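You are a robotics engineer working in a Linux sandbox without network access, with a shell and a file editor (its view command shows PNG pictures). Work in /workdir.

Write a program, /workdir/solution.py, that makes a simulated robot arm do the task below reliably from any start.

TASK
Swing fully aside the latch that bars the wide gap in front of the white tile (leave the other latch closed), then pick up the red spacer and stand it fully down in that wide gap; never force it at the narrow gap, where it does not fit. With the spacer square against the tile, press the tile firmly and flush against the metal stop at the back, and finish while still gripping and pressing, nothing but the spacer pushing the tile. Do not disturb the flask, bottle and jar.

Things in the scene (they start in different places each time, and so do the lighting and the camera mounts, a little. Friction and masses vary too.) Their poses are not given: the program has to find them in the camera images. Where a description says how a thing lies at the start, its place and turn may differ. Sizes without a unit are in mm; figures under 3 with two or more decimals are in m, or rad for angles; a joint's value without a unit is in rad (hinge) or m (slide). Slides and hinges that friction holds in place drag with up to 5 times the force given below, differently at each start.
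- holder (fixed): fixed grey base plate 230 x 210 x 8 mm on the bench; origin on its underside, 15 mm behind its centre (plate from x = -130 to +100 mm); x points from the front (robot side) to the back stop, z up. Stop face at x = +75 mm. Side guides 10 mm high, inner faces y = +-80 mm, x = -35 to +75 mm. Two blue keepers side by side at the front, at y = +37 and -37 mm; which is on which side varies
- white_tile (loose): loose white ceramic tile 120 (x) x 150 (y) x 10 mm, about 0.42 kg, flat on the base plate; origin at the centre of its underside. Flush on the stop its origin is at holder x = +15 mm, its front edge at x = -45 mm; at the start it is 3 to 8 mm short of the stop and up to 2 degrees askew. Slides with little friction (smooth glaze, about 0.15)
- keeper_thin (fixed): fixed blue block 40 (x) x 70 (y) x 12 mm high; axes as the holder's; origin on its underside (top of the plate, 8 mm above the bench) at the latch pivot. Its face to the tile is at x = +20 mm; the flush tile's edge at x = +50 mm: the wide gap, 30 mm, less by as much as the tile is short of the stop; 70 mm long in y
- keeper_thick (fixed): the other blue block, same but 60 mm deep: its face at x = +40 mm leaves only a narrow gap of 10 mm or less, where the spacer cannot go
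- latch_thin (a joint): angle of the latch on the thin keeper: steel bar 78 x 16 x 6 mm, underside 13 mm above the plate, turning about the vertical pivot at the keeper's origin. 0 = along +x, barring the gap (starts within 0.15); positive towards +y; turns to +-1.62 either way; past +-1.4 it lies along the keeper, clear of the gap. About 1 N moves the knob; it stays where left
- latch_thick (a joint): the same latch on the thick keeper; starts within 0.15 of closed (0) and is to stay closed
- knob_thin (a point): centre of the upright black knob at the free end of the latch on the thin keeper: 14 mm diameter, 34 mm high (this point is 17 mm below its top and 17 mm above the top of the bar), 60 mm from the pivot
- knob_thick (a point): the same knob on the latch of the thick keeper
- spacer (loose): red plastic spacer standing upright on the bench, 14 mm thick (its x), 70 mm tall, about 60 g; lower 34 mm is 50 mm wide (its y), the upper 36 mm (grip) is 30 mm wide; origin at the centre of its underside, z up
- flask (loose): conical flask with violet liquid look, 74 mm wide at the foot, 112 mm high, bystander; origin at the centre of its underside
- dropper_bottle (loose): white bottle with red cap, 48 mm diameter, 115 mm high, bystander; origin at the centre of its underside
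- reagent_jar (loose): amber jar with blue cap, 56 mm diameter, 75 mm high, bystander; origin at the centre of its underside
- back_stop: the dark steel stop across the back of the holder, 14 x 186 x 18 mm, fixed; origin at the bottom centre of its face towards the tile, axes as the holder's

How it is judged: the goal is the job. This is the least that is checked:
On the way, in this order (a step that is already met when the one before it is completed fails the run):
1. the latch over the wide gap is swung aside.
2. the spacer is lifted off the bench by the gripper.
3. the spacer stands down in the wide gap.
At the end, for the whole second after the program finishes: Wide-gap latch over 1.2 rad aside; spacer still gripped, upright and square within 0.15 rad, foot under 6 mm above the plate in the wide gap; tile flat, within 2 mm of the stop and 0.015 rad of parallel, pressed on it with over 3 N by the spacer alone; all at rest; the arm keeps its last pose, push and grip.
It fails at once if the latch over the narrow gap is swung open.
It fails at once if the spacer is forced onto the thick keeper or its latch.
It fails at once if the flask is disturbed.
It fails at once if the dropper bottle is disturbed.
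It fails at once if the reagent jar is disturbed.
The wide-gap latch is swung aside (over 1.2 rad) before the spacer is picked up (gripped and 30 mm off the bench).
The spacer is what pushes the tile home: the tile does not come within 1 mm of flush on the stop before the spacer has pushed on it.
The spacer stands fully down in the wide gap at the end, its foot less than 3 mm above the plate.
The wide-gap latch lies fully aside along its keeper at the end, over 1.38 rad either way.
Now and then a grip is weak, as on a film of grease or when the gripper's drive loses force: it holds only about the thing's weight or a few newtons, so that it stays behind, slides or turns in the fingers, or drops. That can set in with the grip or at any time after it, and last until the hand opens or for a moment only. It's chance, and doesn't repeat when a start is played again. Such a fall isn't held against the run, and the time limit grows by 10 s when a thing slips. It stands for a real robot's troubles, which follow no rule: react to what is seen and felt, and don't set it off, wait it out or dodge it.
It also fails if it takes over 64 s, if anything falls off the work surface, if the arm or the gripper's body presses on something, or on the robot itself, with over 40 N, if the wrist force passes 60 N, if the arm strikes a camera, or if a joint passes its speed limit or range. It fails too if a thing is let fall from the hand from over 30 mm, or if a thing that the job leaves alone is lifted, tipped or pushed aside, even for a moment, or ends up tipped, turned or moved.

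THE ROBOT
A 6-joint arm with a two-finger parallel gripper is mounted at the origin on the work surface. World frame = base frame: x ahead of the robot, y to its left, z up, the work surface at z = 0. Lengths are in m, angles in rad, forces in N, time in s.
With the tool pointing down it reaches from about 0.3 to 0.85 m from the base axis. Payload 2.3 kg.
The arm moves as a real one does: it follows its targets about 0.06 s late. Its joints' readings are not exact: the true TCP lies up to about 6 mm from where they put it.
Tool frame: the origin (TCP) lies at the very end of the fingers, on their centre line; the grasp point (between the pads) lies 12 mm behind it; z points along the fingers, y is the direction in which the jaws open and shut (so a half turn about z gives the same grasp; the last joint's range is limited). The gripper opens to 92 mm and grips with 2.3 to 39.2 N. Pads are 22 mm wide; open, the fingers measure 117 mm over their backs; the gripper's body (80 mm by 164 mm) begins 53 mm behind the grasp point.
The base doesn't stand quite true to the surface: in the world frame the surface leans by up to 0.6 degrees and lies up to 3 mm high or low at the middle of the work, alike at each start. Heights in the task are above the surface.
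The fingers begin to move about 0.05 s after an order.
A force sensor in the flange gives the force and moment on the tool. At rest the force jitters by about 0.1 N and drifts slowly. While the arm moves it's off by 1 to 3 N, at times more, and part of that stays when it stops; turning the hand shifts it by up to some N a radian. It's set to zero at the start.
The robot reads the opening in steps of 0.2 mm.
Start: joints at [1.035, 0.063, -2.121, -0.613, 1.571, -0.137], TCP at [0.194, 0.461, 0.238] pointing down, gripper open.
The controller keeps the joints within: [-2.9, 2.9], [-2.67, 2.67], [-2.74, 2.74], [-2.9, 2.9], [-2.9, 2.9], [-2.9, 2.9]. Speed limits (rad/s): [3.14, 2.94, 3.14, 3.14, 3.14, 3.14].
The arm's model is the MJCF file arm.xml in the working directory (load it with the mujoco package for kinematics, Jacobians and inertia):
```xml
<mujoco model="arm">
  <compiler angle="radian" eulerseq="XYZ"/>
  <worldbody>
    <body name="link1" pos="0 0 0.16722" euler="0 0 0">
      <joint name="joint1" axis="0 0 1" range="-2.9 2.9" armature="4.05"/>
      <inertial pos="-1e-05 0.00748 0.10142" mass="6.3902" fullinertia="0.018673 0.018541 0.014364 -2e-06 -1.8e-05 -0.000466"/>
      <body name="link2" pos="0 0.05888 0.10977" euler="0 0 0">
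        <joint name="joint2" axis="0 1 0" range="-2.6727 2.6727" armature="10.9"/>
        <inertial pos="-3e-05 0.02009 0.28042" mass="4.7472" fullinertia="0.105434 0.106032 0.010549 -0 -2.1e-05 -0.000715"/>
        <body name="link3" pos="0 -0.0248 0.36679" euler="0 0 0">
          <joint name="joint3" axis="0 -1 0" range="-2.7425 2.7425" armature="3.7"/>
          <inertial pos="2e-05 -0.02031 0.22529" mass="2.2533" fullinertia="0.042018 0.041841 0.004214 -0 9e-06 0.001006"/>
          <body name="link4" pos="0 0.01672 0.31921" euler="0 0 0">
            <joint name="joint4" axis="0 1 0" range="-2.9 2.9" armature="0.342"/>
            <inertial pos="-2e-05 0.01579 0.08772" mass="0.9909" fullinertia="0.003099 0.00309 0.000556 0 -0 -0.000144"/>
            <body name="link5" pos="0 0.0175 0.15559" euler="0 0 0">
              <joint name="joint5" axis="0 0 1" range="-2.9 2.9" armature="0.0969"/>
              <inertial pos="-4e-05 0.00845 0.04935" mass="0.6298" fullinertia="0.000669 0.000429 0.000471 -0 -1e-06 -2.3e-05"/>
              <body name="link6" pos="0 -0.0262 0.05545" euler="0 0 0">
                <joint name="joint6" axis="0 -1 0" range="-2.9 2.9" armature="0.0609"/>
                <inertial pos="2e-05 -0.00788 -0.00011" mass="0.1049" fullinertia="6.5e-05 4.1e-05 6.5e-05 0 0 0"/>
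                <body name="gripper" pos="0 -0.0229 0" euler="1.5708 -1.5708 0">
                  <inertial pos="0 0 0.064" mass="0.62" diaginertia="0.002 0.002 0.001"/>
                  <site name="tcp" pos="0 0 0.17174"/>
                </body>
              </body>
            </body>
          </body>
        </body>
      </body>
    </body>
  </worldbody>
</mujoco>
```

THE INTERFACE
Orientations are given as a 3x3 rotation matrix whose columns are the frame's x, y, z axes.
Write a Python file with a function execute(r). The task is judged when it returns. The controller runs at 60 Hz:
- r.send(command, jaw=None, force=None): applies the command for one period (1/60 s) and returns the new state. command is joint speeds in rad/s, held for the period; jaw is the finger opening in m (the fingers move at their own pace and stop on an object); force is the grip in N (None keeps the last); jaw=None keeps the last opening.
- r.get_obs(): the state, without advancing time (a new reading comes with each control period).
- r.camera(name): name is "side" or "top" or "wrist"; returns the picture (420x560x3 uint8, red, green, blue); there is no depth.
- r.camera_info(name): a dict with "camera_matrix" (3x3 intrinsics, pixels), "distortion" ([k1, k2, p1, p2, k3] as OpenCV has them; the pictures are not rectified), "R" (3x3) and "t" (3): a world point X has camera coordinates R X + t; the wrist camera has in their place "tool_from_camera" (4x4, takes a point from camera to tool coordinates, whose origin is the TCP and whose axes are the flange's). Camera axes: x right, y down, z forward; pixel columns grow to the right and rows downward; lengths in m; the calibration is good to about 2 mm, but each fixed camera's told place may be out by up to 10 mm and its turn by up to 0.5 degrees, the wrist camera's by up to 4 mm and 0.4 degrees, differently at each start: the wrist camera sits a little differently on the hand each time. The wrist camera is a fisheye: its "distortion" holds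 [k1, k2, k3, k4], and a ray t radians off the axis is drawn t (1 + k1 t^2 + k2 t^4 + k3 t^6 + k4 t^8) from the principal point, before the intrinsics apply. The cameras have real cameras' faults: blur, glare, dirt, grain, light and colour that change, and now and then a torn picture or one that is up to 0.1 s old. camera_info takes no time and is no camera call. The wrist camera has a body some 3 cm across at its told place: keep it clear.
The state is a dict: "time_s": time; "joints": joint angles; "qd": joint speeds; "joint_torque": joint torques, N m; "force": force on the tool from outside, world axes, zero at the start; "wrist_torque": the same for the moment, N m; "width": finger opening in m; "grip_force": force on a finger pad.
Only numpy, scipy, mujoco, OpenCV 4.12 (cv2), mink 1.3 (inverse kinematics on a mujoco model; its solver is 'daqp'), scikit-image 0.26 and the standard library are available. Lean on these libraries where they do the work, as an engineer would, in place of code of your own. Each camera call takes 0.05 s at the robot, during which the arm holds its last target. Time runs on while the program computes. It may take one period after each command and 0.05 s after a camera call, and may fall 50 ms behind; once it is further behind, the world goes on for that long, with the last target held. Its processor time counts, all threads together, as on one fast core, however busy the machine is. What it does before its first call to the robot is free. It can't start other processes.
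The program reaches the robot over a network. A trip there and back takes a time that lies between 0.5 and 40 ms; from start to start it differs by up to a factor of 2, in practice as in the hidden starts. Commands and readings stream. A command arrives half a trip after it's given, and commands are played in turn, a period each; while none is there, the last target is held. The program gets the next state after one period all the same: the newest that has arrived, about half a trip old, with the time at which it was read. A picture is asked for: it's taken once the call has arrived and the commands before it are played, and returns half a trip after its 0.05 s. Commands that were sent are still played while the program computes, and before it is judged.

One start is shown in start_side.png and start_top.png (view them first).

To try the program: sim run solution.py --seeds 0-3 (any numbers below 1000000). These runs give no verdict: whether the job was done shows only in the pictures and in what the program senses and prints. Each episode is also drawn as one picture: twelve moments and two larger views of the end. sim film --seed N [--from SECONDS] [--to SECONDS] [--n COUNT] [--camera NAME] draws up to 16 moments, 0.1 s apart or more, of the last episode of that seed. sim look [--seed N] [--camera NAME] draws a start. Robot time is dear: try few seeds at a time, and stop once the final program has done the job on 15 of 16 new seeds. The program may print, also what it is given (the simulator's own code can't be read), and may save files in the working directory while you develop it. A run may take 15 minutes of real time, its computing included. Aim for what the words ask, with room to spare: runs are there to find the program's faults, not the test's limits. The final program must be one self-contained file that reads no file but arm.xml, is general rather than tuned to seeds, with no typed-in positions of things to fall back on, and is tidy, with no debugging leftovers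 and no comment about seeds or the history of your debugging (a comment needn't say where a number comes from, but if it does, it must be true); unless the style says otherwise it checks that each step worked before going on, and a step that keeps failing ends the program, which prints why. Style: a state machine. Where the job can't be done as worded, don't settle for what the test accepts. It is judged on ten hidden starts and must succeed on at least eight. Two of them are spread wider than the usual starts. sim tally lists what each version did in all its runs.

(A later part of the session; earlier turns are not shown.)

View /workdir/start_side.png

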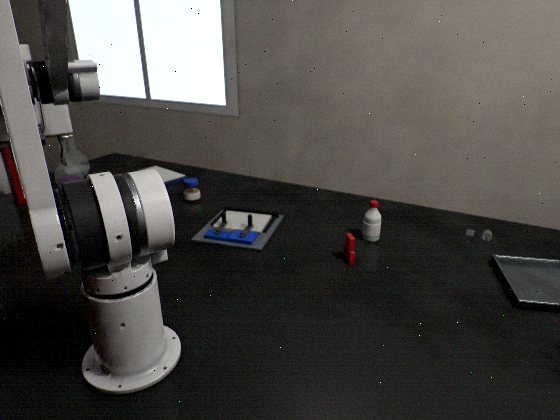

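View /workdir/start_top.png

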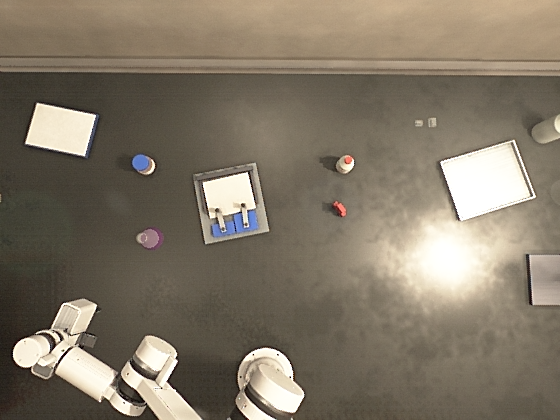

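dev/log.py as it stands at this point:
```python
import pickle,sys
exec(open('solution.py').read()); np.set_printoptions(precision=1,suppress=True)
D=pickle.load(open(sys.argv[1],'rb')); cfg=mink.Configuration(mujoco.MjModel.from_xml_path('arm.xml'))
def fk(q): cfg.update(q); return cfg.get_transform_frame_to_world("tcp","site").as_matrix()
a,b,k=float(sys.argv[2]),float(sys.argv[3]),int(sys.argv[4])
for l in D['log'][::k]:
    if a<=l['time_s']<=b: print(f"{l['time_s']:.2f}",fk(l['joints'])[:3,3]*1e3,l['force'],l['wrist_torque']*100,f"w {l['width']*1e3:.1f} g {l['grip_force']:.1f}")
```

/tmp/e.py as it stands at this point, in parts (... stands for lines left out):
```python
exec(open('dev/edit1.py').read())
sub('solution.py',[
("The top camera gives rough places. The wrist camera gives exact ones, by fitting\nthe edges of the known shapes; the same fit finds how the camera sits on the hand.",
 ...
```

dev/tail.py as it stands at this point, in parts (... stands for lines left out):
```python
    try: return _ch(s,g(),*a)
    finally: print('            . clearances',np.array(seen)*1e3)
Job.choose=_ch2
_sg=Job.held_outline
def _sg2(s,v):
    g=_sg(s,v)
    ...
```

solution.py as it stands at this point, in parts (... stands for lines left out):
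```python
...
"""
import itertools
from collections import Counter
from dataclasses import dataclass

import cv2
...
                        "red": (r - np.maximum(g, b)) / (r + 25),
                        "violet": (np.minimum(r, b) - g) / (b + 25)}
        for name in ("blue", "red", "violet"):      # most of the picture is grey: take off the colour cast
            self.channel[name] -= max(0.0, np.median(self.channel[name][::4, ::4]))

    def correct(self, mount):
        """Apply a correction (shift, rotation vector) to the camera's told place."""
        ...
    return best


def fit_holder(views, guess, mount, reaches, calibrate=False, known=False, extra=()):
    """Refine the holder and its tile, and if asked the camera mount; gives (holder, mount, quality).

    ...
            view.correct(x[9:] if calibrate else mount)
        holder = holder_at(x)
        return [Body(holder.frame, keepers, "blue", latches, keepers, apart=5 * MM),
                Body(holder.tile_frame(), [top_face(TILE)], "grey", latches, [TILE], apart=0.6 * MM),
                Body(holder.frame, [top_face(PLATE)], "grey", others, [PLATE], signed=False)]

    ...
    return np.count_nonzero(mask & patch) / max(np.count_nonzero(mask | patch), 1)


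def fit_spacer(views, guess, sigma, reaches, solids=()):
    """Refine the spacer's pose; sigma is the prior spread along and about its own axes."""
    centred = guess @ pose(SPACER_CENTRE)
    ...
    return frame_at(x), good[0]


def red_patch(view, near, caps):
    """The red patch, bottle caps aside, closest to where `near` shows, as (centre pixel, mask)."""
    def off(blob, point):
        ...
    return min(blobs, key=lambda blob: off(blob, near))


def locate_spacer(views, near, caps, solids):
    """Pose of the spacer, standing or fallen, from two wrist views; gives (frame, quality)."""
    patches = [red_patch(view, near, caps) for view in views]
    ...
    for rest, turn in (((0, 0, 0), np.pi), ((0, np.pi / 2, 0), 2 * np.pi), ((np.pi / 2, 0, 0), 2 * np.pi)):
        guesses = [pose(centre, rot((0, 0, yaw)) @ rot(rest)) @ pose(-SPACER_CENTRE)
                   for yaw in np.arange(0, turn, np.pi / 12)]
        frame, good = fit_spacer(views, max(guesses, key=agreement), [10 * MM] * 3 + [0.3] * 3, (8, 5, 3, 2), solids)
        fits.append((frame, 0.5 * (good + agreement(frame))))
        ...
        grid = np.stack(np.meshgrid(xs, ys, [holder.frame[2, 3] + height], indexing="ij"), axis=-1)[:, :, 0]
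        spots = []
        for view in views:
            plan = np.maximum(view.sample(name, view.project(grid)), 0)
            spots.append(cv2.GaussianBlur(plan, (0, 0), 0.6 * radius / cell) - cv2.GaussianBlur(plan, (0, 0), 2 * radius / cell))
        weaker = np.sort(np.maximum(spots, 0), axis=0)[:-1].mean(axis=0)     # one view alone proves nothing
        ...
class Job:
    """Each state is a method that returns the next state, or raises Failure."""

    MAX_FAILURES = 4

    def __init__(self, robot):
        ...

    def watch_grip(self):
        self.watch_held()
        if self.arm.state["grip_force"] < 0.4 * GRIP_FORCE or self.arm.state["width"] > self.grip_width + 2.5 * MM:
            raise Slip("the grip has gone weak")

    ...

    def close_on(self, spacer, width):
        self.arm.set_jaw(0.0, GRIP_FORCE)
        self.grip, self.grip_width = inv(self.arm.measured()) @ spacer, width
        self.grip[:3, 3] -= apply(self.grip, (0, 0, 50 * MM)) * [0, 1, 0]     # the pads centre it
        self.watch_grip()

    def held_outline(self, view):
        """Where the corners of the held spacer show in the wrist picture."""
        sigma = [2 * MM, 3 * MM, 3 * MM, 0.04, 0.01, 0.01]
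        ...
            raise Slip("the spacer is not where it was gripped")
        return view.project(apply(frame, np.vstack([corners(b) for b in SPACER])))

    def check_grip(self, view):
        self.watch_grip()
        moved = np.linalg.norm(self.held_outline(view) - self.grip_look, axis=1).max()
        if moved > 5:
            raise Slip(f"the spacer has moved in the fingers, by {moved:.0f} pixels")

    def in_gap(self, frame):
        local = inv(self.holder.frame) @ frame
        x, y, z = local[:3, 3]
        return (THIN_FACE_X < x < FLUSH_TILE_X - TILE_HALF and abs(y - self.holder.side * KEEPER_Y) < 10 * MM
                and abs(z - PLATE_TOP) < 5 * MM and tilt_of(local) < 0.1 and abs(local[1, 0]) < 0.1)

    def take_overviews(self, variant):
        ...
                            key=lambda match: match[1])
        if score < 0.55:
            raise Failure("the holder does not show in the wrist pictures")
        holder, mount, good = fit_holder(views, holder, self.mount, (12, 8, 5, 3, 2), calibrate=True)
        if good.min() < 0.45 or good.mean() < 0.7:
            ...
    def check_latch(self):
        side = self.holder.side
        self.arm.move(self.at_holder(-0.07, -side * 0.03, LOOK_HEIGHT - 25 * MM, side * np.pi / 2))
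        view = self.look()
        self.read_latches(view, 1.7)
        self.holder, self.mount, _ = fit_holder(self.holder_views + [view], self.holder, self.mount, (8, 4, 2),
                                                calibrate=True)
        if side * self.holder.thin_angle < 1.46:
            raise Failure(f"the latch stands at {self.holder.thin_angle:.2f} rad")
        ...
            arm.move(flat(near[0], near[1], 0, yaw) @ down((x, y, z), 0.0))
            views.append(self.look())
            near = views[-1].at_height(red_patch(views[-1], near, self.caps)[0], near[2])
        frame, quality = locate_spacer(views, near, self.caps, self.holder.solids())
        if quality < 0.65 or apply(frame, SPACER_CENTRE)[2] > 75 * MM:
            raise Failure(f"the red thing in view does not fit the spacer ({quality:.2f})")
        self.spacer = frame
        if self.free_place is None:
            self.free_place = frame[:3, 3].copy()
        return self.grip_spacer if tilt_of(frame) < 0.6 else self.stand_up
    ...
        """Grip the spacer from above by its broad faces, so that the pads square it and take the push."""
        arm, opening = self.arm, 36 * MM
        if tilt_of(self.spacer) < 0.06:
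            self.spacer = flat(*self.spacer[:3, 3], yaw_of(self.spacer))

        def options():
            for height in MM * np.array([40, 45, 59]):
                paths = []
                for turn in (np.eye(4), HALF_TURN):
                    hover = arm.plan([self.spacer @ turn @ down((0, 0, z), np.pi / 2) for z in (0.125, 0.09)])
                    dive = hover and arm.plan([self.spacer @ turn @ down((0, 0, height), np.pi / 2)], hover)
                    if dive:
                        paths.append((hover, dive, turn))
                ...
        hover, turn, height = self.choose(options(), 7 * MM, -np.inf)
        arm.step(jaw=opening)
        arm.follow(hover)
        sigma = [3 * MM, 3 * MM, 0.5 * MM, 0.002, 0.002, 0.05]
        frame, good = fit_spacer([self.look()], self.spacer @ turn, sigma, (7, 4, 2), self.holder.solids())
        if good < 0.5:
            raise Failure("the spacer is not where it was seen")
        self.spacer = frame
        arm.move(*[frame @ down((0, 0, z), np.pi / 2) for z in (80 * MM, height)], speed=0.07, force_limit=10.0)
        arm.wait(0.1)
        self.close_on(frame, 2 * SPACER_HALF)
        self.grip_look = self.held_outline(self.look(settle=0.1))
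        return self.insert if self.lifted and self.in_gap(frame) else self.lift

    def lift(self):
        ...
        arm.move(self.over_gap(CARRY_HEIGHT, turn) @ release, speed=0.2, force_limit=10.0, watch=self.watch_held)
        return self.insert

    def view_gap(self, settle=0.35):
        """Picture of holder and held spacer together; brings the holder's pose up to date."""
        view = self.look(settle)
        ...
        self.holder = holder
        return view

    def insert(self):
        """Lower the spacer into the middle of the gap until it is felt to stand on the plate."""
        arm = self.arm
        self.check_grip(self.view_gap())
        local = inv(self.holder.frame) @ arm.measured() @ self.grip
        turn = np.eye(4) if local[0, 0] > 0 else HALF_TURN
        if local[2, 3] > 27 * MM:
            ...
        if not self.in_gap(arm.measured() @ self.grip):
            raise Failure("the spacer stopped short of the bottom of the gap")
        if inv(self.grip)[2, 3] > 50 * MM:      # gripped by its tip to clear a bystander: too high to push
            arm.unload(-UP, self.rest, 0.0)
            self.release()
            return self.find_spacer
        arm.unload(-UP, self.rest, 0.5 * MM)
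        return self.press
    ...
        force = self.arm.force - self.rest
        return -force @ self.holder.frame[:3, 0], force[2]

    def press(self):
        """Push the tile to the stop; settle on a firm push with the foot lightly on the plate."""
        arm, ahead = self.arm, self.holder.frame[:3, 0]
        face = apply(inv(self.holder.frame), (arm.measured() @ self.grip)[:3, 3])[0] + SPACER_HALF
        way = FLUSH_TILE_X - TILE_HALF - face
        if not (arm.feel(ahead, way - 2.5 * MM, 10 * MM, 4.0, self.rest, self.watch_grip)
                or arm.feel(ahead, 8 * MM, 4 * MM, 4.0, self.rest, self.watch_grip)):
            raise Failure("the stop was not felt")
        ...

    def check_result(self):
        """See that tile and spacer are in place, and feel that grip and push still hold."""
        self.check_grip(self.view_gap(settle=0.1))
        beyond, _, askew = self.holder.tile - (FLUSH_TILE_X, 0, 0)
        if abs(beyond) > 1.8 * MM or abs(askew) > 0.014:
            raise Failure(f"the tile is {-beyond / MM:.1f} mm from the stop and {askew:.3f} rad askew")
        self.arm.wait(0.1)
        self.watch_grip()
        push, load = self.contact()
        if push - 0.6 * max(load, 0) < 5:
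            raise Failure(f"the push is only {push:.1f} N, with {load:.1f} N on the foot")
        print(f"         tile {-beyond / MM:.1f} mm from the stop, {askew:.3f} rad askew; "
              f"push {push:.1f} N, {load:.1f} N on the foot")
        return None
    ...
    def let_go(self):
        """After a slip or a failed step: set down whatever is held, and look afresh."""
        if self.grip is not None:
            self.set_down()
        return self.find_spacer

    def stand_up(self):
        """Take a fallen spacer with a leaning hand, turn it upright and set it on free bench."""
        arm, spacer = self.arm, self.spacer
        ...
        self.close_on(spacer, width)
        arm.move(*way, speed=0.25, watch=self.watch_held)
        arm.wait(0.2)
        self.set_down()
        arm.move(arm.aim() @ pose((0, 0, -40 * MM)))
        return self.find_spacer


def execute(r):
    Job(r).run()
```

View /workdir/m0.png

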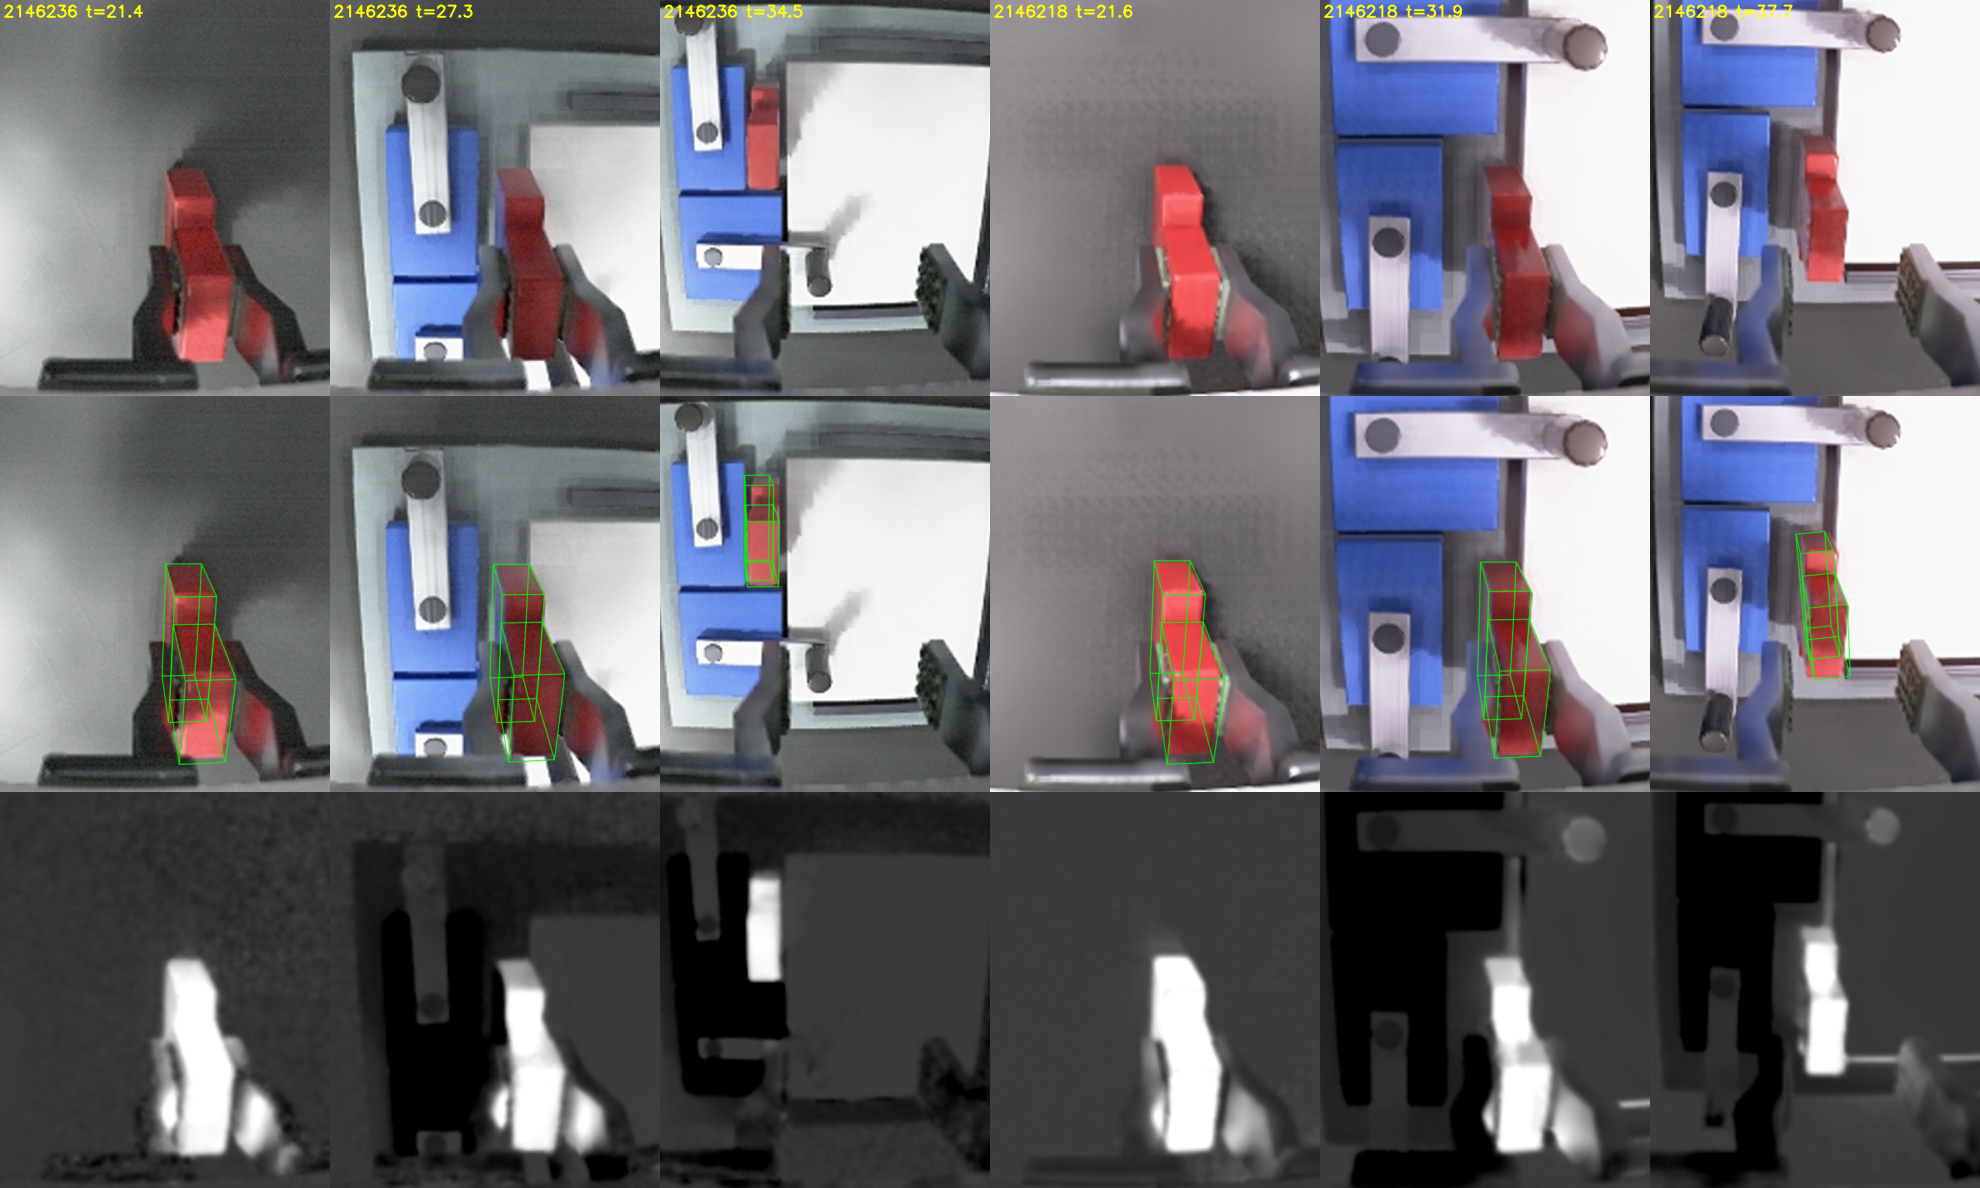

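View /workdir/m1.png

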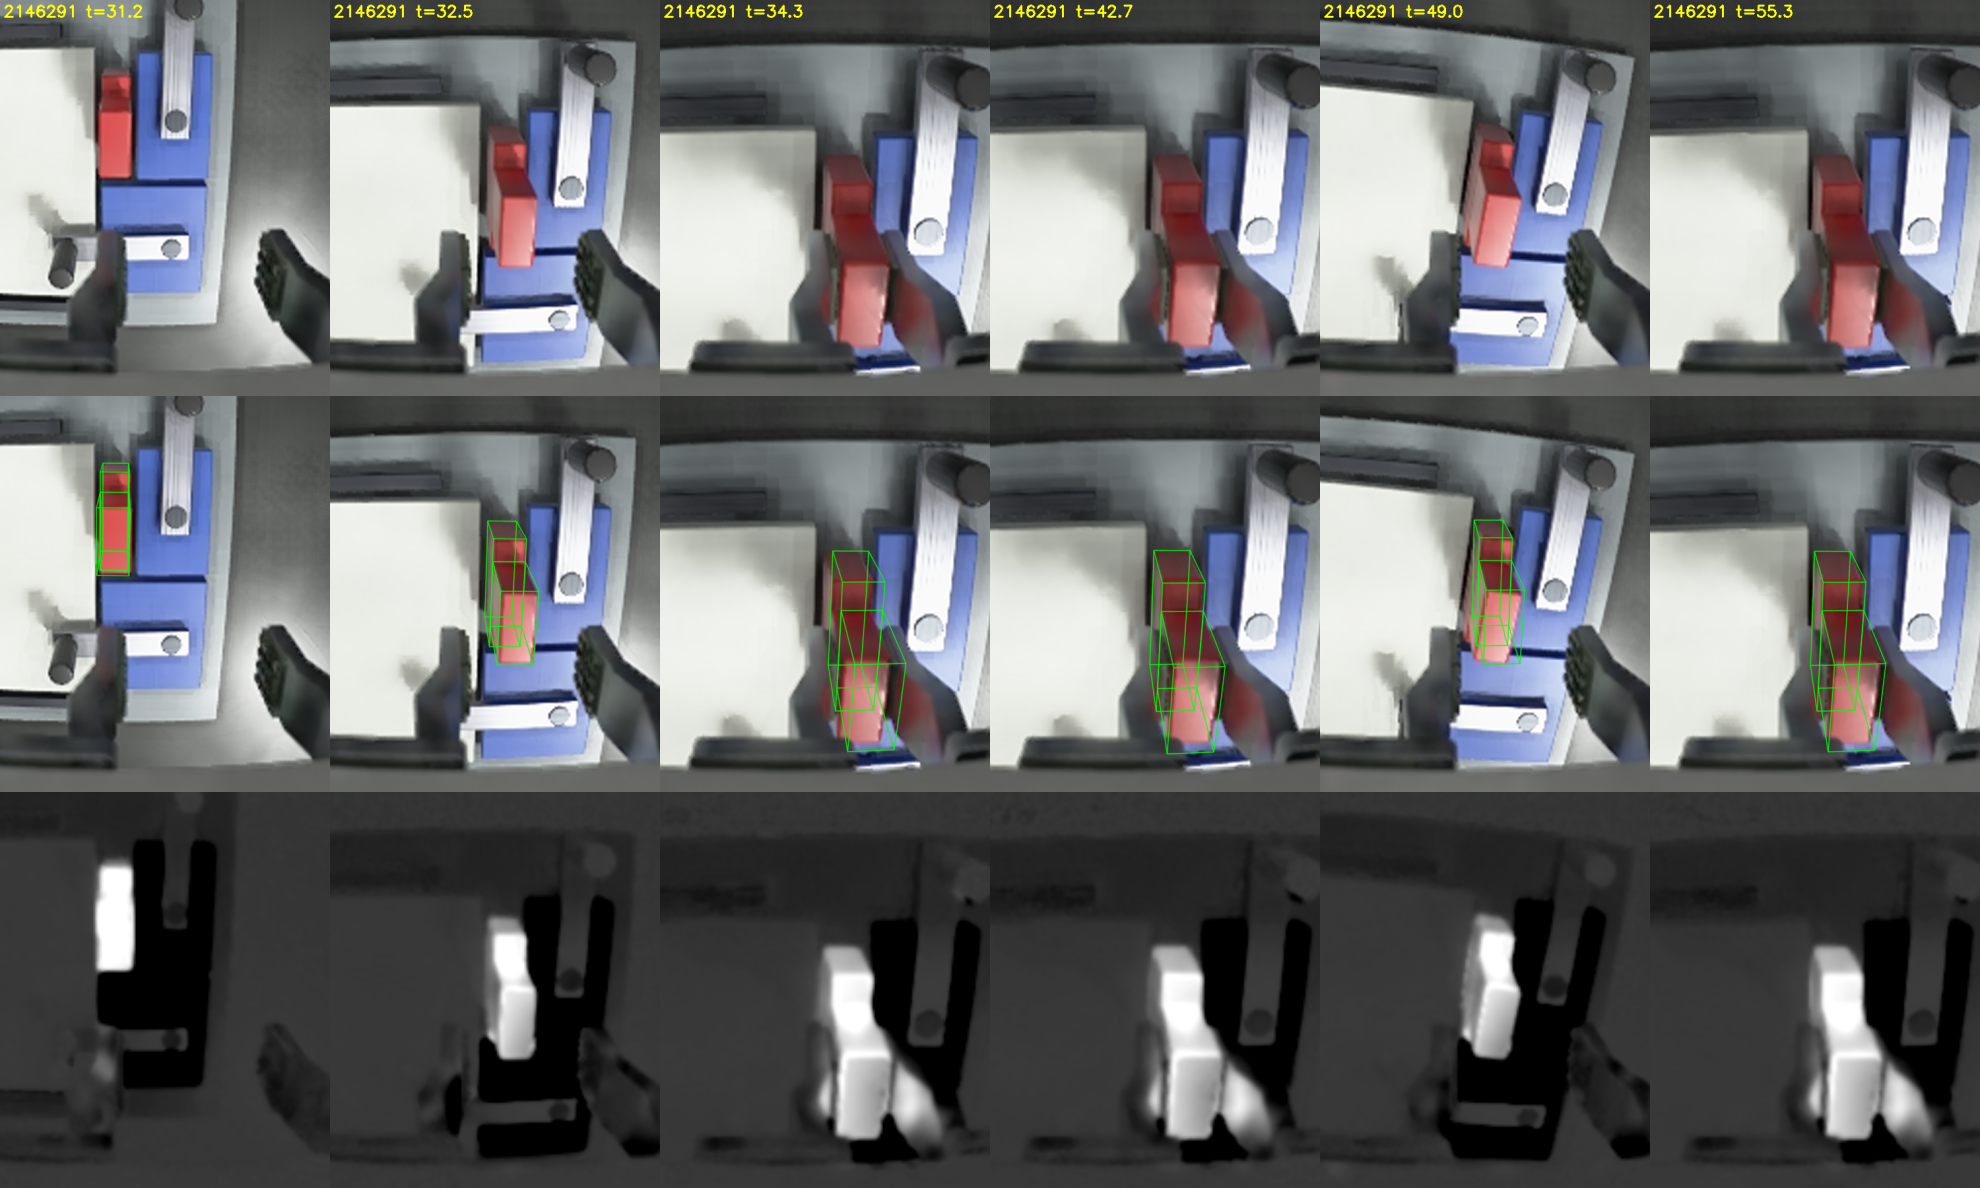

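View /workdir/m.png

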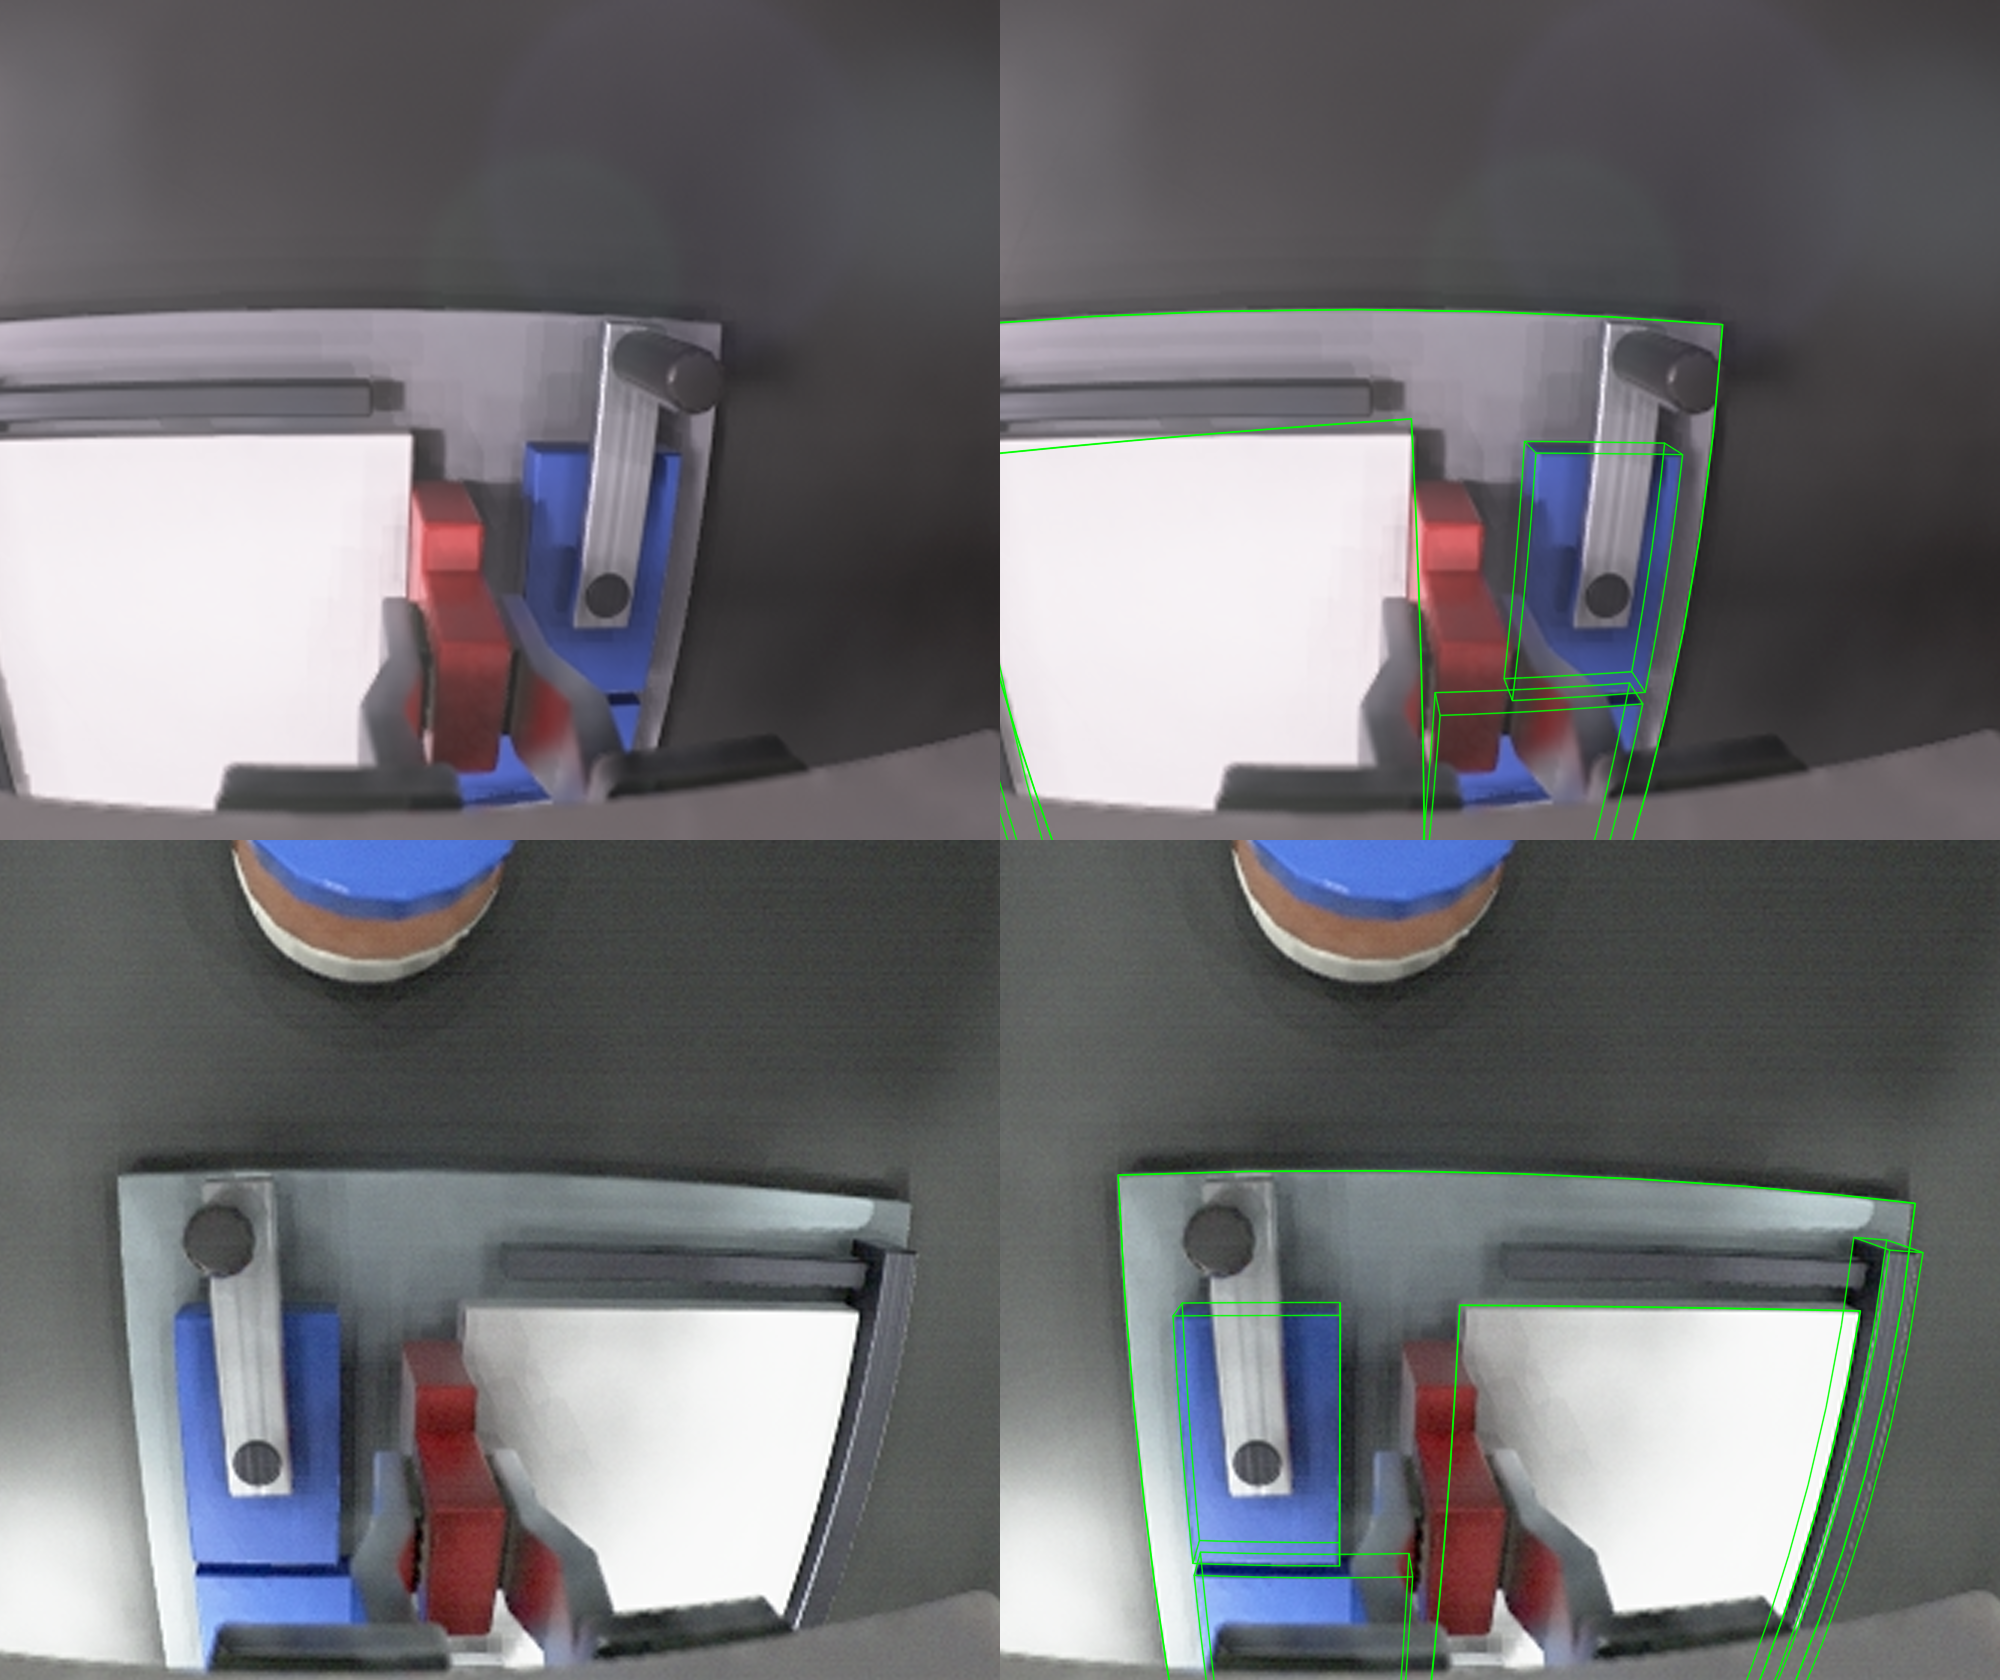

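```bash
cd /workdir; cat > /tmp/e.py <<'E'
exec(open('dev/edit1.py').read())
sub('solution.py',[
('''            self.channel[name] -= max(0.0, np.median(self.channel[name][::4, ::4]))
''','''            cast = max(0.0, float(np.median(self.channel[name][::4, ::4])))
            self.channel[name] = np.maximum(self.channel[name] - cast, 0)
'''),
("plan = np.maximum(view.sample(name, view.project(grid)), 0)","plan = view.sample(name, view.project(grid))"),
("latches, [TILE], apart=0.6 * MM),","latches, [] if known else [TILE]),"),
("from dataclasses import dataclass","from dataclasses import dataclass, replace"),
('''def red_patch(''','''def red_extent(view, frame):
    """Where the red begins and ends along the spacer's line in the picture, in pixels from where it should."""
    near = np.sign(apply(inv(frame), view.camera[:3, 3])[1])
    foot, top = view.project(apply(frame, [(0, near * 25 * MM, 0), (0, -near * 15 * MM, 70 * MM)]))
    length, along = np.linalg.norm(top - foot), unit(top - foot)
    steps = np.arange(-30, length + 30, 0.5)
    band = foot + steps[:, None] * along + np.arange(-3, 4)[:, None, None] * along[::-1] * [1, -1]
    profile = view.sample("red", band).mean(axis=0)
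    red = steps[profile > max(0.06, 0.3 * np.percentile(profile, 70))]
    return np.array([red[0], red[-1] - length]) if len(red) else np.full(2, np.inf)


def red_patch('''),
(('''    def held_outline''','''    def in_gap'''),'''    def check_grip(self, view):
        """Feel that the grip is firm, and see that the spacer has not slid or turned in it."""
        self.watch_grip()
        extent = red_extent(view, view.tool @ self.grip)
        if self.grip_look is None:
            self.grip_look = np.clip(extent, -8, 8)
        moved = np.abs(extent - self.grip_look).max()
        if moved > 4.5:
            raise Slip(f"the spacer has moved in the fingers, by {moved:.0f} pixels")

'''),
("        self.grip_look = self.held_outline(self.look(settle=0.1))\n","        self.check_grip(self.look(settle=0.1))\n"),
("self.grip, self.grip_width = inv(self.arm.measured()) @ spacer, width","self.grip, self.grip_width, self.grip_look = inv(self.arm.measured()) @ spacer, width, None"),
("< 0.4 * GRIP_FORCE","< 0.7 * GRIP_FORCE"),
("if quality < 0.65 or","if quality < 0.58 or"),
('''                    hover = arm.plan([self.spacer @ turn @ down((0, 0, z), np.pi / 2) for z in (0.125, 0.09)])
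''','''                    hover = arm.plan([self.spacer @ turn @ down((0, 0, z), np.pi / 2) for z in approach])
'''),
('''            self.spacer = flat(*self.spacer[:3, 3], yaw_of(self.spacer))
''','''            self.spacer = flat(*self.spacer[:3, 3], yaw_of(self.spacer))
        approach = (0.125, 0.09) if arm.aim()[2, 3] > 0.125 else (0.09,)
'''),
(('''        sigma = [3 * MM, 3 * MM, 0.5''','''        self.spacer = frame
        arm.move(*[frame'''),'''        view = self.look()
        sigma = [3 * MM, 5 * MM, 0.3 * MM, 0.002, 0.002, 0.05]
        frame, good = fit_spacer([view], self.spacer @ turn, sigma, (12, 7, 4, 2), self.holder.solids())
        if good < 0.35 or overlap(view, frame, red_patch(view, frame[:3, 3], self.caps)[1]) < 0.6:
            raise Failure("the spacer is not where it was thought to be")
'''),
(('''    def view_gap''','''    def insert'''),'''    def fit_past_spacer(self, view, guess):
        """The holder as it shows in a picture taken with the spacer in the hand."""
        held = [(view.tool @ self.grip, b) for b in SPACER]
        holder, _, good = fit_holder([view], guess, self.mount, (6, 3, 2), known=True, extra=held)
        if good.mean() < 0.5:
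            raise Failure(f"the holder fits the picture badly ({good.round(2)})")
        return holder

'''),
('''        self.check_grip(self.view_gap())
''','''        view = self.look()
        self.check_grip(view)
        self.holder.frame = self.fit_past_spacer(view, self.holder).frame
'''),
('''            arm.unload(-UP, self.rest, 0.0)
            self.release()
            return self.find_spacer
''','''            arm.unload(-UP, self.rest, 0.0)
            return self.release()
'''),
('''        face = apply(inv(self.holder.frame), (arm.measured() @ self.grip)[:3, 3])[0] + SPACER_HALF
        way = FLUSH_TILE_X - TILE_HALF - face
        if not (arm.feel(ahead, way - 2.5 * MM,''','''        if not (arm.feel(ahead, self.way_to_go() - 2.5 * MM,'''),
('''    def press(self):''','''    def way_to_go(self):
        """How far the held spacer is from where it has the tile flush on the stop."""
        return FLUSH_TILE_X - TILE_HALF - SPACER_HALF - (inv(self.holder.frame) @ self.arm.measured() @ self.grip)[0, 3]

    def press(self):'''),
(('''        self.check_grip(self.view_gap(settle=0.1))''','''        self.arm.wait(0.1)
        self.watch_grip()
        push'''),'''        view = self.look(settle=0.1)
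        self.check_grip(view)
        flush = np.array([FLUSH_TILE_X, self.holder.tile[1], 0.0])
        short, _, askew = flush - self.fit_past_spacer(view, replace(self.holder, tile=flush)).tile
        # The picture reads the tile up to 2 mm short where it is flush; the spacer's place is a second measure.
        if short > 3 * MM or abs(askew) > 0.015 or self.way_to_go() > 2 * MM:
            raise Failure(f"the tile is not flush: it shows {short / MM:.1f} mm short and {askew:.3f} rad askew")
'''),
(('''        print(f"         tile {''','''    def stand_up'''),'''        print(f"         push {push:.1f} N, {load:.1f} N on the foot, spacer {self.way_to_go() / MM:.1f} mm from home; "
              f"the tile shows {short / MM:.1f} mm short and {askew:.3f} rad askew")
        return None

    def ease_off(self):
        """Take the push off the tile and leave the spacer standing in the gap, to grip it afresh."""
        back = np.clip(4 * MM - self.way_to_go(), 0, 12 * MM)
        self.arm.move(shifted(self.arm.aim(), -back * self.holder.frame[:3, 0]))
        self.arm.wait(0.2)
        return self.release()

    def support_height(self, spacer):
        return self.bench_height() if self.off_holder(spacer) else self.holder.frame[2, 3] + PLATE_TOP

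    def release(self):
        """Open the hand; gives the state that takes the spacer up again."""
        spacer, held = self.arm.measured() @ self.grip, self.arm.state["width"] > 5 * MM
        self.spacer, self.grip = flat(*spacer[:2, 3], self.support_height(spacer), yaw_of(spacer)), None
        self.candidates = [self.spacer[:3, 3] + 25 * MM * UP]
        self.arm.set_jaw(self.grip_width + 22 * MM, GRIP_FORCE)
        return self.grip_spacer if held and tilt_of(spacer) < 0.15 else self.find_spacer

    def set_down(self):
        """Lower the held spacer until it is felt to touch, or must have touched, and release it."""
        arm = self.arm
        spacer = arm.measured() @ self.grip
        drop = apply(spacer, [corners(b) for b in SPACER])[..., 2].min() - self.support_height(spacer)
        rest = arm.force.copy()
        for distance, speed in ((drop - 4 * MM, 22 * MM), (min(drop, 4 * MM) + 3 * MM, 9 * MM)):
            if drop > 1.5 * MM and arm.state["width"] > 5 * MM and arm.feel(-UP, distance, speed, 2.5, rest):
                arm.unload(-UP, rest, 0.0)
                break
        return self.release()

    def let_go(self):
        """After a slip or a failed step: set down whatever is held, and take it up afresh."""
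        return self.find_spacer if self.grip is None else self.set_down()

'''),
('''        self.set_down()
        arm.move(arm.aim() @ pose((0, 0, -40 * MM)))
        return self.find_spacer
''','''        next_state = self.set_down()
        away = arm.aim() @ pose((0, 0, -35 * MM))
        arm.move(away, shifted(away, (LOOK_HEIGHT - 20 * MM - away[2, 3]) * UP))
        return next_state
'''),
("MAX_FAILURES = 4","MAX_FAILURES = 5"),
])
p=open('dev/tail.py').read()
i=p.index('_sg=Job.held'); j=p.index('def execute')
p=p[:i]+"_wrap('red_extent',str)\n"+p[j:]
open('dev/tail.py','w').write(p)
E
python /tmp/e.py
cat > dev/refit.py <<'E'
import pickle,sys,glob
exec(open('solution.py').read()); np.set_printoptions(precision=2,suppress=True,linewidth=200)
cfg=mink.Configuration(mujoco.MjModel.from_xml_path('arm.xml'))
def fk(q): cfg.update(q); return cfg.get_transform_frame_to_world("tcp","site").as_matrix()
for f in sorted(glob.glob('data/r_*')):
    D=pickle.load(open(f,'rb')); C=[c for c in D['calls'] if c[0]=='fit_holder']; print(f); m=D['mount']
    V=lambda i:View(D['shots'][i]['img'],D['info']['wrist'],fk(D['shots'][i]['obs']['joints']),D['shots'][i]['obs']['width']).correct(m)
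    S={x[1]:x[2][0] for x in D['calls'] if x[0] in('fit_spacer','locate_spacer')}; LS=[x[1] for x in D['calls'] if x[0]=='locate_spacer']
    H=Holder(**[c for c in C if c[1] not in S][-1][2][0]); ex=[]
    for i,s in S.items():
        v=V(i)
        if i in LS:
            fr,q=locate_spacer([V(i-1),v],apply(s,SPACER_CENTRE),[],H.solids()); print('   locate',(inv(H.frame)@fr)[:3,3]*1e3,round(yaw_of(inv(H.frame)@fr),2),round(tilt_of(fr),2),round(q,2)); last=flat(*fr[:3,3],yaw_of(fr))
        elif v.width>0.02:
            fr,g=fit_spacer([v],last,[3 * MM, 5 * MM, 0.3 * MM, 0.002, 0.002, 0.05], (12, 7, 4, 2),H.solids()); print('   refine',(inv(H.frame)@fr)[:3,3]*1e3,round(yaw_of(inv(H.frame)@fr),2),round(g,2),round(overlap(v,fr,red_patch(v,fr[:3,3],[])[1]),2)); G=None
        else:
            if G is None: G=inv(down((0,0,round((inv(v.tool)@fr)[2,3],3)),np.pi/2)); ex.append('|')
            ex.append(red_extent(v,v.tool@G).tolist())
            if v.tool[2,3]<.062 and [c for c in C if c[1]==i]:
                fl=np.array([FLUSH_TILE_X,H.tile[1],0]); h,_,g=fit_holder([v],replace(H,tile=fl),m,(6,3,2),known=True,extra=[(v.tool@G,b) for b in SPACER]); print('   tile',h.tile*1e3,g)
    print('  ',[e if e=='|' else tuple(round(x,1) for x in e) for e in ex])
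E
python dev/refit.py;  python dev/log.py data/r_2146291.pkl 18.9 20.2 6
```

```text
data/r_2140616.pkl
   locate [-311.74 -386.94   -0.02] -0.06 0.01 0.94
   refine [-312.28 -386.01   -0.06] -0.04 0.93 0.88
   tile [13.89 -0.57  4.94] [0.62 1.   0.87]
   ['|', (1.5, 0.1), (1.0, 0.1), (1.5, 1.1), (2.5, -0.4), (2.5, 1.1)]
data/r_2142913.pkl
   locate [  -8.05 -326.72    2.53] 0.98 0.02 0.97
   refine [  -7.64 -326.32    2.45] 1.0 0.93 0.87
   tile [14.48  1.42 -1.57] [0.6  0.98 1.  ]
   ['|', (1.0, 0.3), (1.5, -0.2), (1.5, -0.2), (2.5, -1.7), (2.0, -1.7)]
data/r_2142916.pkl
   locate [  79.73 -468.97    0.94] 3.02 0.01 0.94
   refine [  79.29 -468.43    0.91] 3.03 0.98 0.87
   tile [14.56 -0.37 -1.64] [0.71 1.   1.  ]
   ['|', (0.0, -0.4), (0.0, -0.4), (-0.5, -0.4), (1.0, -1.9), (3.5, -1.4)]
data/r_2142917.pkl
   locate [ -68.51 -413.09    4.39] 1.83 0.01 0.97
   refine [ -68.37 -412.56    4.34] 1.83 0.98 0.88
   tile [13.74  2.75 -5.17] [0.8  0.95 1.  ]
   ['|', (1.5, -0.1), (1.5, -0.1), (0.5, -1.1), (1.5, -2.1), (2.0, -2.1)]
data/r_2142925.pkl
   locate [ -69.83 -202.38   -0.2 ] 0.59 0.0 0.95
   refine [ -70.02 -202.66   -0.18] 0.6 0.99 0.92
   tile [13.91  1.53  0.01] [0.9  0.96 1.  ]
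   ['|', (0.5, 0.8), (1.0, 0.8), (1.0, 0.8), (2.0, -0.7), (1.0, -0.2)]
data/r_2143135.pkl
   locate [-197.5  -106.85    2.4 ] 0.76 0.04 0.89
   refine [-197.04 -104.18    2.39] 0.8 0.79 0.84
   tile [13.71  1.32 -1.81] [0.93 1.   1.  ]
   locate [-52.96  37.01   7.43] -0.01 0.03 0.79
   refine [-53.56  37.4    7.37] 0.04 0.62 0.64
   tile [13.99  1.41  2.6 ] [0.91 0.98 1.  ]
   tile [13.89  1.23  0.45] [0.89 0.98 1.  ]
   ['|', (-3.5, -5.8), (-2.5, -5.8), (-2.0, -5.8), (0.0, -6.8), (1.5, -6.3), '|', (3.0, -1.8), (2.5, -1.8), (6.0, -1.3)]
data/r_2146121.pkl
   locate [-275.09 -340.47    4.89] 2.04 0.01 0.95
   refine [-274.42 -340.88    4.83] 2.07 0.94 0.88
   tile [13.93  0.56 -2.19] [0.96 0.98 1.  ]
   ['|', (-0.5, -3.1), (-0.5, -3.1), (0.0, -3.1), (0.5, -4.1), (0.0, -2.6)]
data/r_2146218.pkl
   locate [  -3.82 -381.26    3.26] 0.92 0.01 0.95
   refine [  -3.87 -381.05    3.24] 0.93 0.97 0.92
   tile [14.34 -0.22 -2.98] [0.98 0.98 0.99]
   locate [-51.7  -38.08   2.47] -3.13 0.05 0.74
   refine [-52.22 -40.71   2.44] -3.02 0.48 0.74
   locate [-51.4  -38.19   3.13] -3.11 0.05 0.77
   refine [-52.38 -40.33   3.1 ] -3.01 0.48 0.73
   locate [-51.32 -38.17   2.52] -3.11 0.05 0.77
   refine [-52.09 -40.93   2.49] -3.01 0.49 0.74
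   locate [-51.74 -37.86   2.57] -3.12 0.05 0.75
   refine [-52.31 -40.76   2.54] -3.02 0.51 0.74
   ['|', (0.0, 0.2), (0.5, 0.2), (1.5, 0.2), (2.0, 0.2), (1.5, 0.2)]
data/r_2146236.pkl
   locate [ -15.09 -541.57    3.42] 2.88 0.01 0.95
   refine [ -15.56 -540.85    3.35] 2.89 0.92 0.88
   locate [-62.89  37.77   5.27] 3.14 0.01 0.74
   locate [-62.46  38.11   3.9 ] -3.13 0.03 0.7
   refine [-61.94  37.26   3.86] -3.03 0.6 0.67
   tile [ 7.63 -1.09 13.69] [0.93 0.93 1.  ]
   tile [13.63 -1.64  2.89] [0.96 0.98 1.  ]
   ['|', (-1.0, -2.0), (0.0, -2.0), (-0.5, -3.0), (1.0, -4.0), '|', (4.0, 3.4), (4.0, 2.9), (3.5, 2.9)]
data/r_2146291.pkl
   locate [-130.65 -275.57    0.1 ] 0.18 0.02 0.96
   refine [-130.49 -275.03    0.07] 0.18 1.0 0.9
   locate [-64.72 -36.94   4.48] 0.05 0.01 0.81
   refine [-63.36 -36.59   4.47] -0.0 0.84 0.68
   tile [  8.47  -0.22 -12.17] [0.81 0.88 1.  ]
   locate [-64.66 -36.68   5.91] 0.03 0.04 0.88
   refine [-62.66 -37.32   5.87] -0.0 0.85 0.69
   locate [-63.09 -37.13   5.49] 0.03 0.03 0.88
   refine [-61.96 -37.4    5.46] 0.01 0.76 0.65
   locate [-60.27 -38.24   6.86] -0.05 0.03 0.86
   refine [-61.41 -38.12   6.86] -0.02 0.68 0.69
   tile [  8.69  -0.13 -14.98] [0.86 0.87 1.  ]
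   tile [14.39  0.4  -0.7 ] [0.62 0.98 1.  ]
   ['|', (0.0, -0.2), (0.5, -0.2), (1.0, 1.3), (2.0, 0.3), '|', (3.0, 4.1), (3.0, 4.1), '|', (2.0, 1.8), '|', (2.0, 1.2), (2.0, 1.2), (2.0, 1.2)]
data/r_2146478.pkl
   locate [ -73.41 -456.41    2.43] 2.13 0.02 0.97
   refine [ -73.8  -456.32    2.44] 2.14 0.98 0.93
   tile [14.48 -0.89  1.54] [0.77 0.98 1.  ]
   locate [-52.16 -37.3    7.88] 0.02 0.02 0.88
   refine [-53.56 -37.21   7.83] 0.01 0.89 0.85
   locate [-50.8  -37.36   8.13] 0.03 0.02 0.85
   refine [-52.12 -36.88   8.09] 0.01 0.92 0.81
   tile [14.54 -0.93  0.37] [0.8 1.  1. ]
   tile [14.53 -0.85  0.22] [0.8 1.  1. ]
   locate [-51.51 -37.34   8.16] 0.02 0.03 0.88
   refine [-53.1  -37.43   8.11] 0.0 0.89 0.84
   tile [14.57 -0.8  -0.15] [0.83 0.96 0.99]
   tile [14.53 -0.89  1.39] [0.8  0.98 1.  ]
   ['|', (-1.0, -0.3), (-0.5, -0.3), (-0.5, -1.3), (0.5, -2.8), (0.5, -3.3), '|', (1.0, -2.5), '|', (0.5, -2.6), (0.5, -2.6), (0.5, -2.6), '|', (0.5, -3.1), (0.5, -3.1), (0.5, -2.6)]
18.94 [ 587.3 -364.7   97.1] [-1.1 -2.9 -0.3] [ 4.5 -3.3  5.1] w 36.0 g 0.0
19.04 [ 587.9 -365.2   97. ] [-0.8 -2.7  0.4] [ 3.7 -3.   5.6] w 36.0 g 0.0
19.14 [ 588.4 -365.6   93.3] [-0.5 -2.2 -0.3] [ 3.7 -3.4  4.1] w 36.0 g 0.0
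19.24 [ 587.7 -365.2   85.2] [-0.5 -3.4 -0.1] [ 5.8 -2.4  4.5] w 36.0 g 0.0
19.34 [ 586.9 -364.4   76.3] [-0.4 -2.5  0.9] [ 4.5 -1.5  5.3] w 36.0 g 0.0
19.44 [ 586.7 -364.    69.4] [-0.7 -2.6  0.5] [ 6.1 -2.5  4. ] w 36.0 g 0.0
19.54 [ 586.8 -363.9   65.3] [-0.9 -2.1  0.2] [ 3.7 -2.2  3.9] w 36.0 g 0.0
19.64 [ 586.9 -363.9   64.1] [-0.7 -2.3  0.3] [ 4.5 -1.   3.8] w 36.0 g 0.0
19.74 [ 587.1 -364.    64.5] [-0.5 -2.2  0.3] [ 4.9 -1.5  3.8] w 36.0 g 0.0
19.84 [ 587.2 -364.1   65.1] [-0.5 -2.8 -0.3] [ 4.3 -1.6  4.1] w 27.9 g 0.0
19.94 [ 587.2 -364.2   65.3] [-0.6 -2.4 -0.2] [ 4.3 -1.8  4.2] w 15.4 g 0.0
20.04 [ 587.2 -364.2   65.3] [-0.3 -2.5 -0.1] [ 4.4 -3.   4.6] w 13.7 g 38.9
20.14 [ 587.2 -364.2   65.3] [-0.3 -2.7 -0.4] [ 4.3 -2.3  4.6] w 13.7 g 38.9
```

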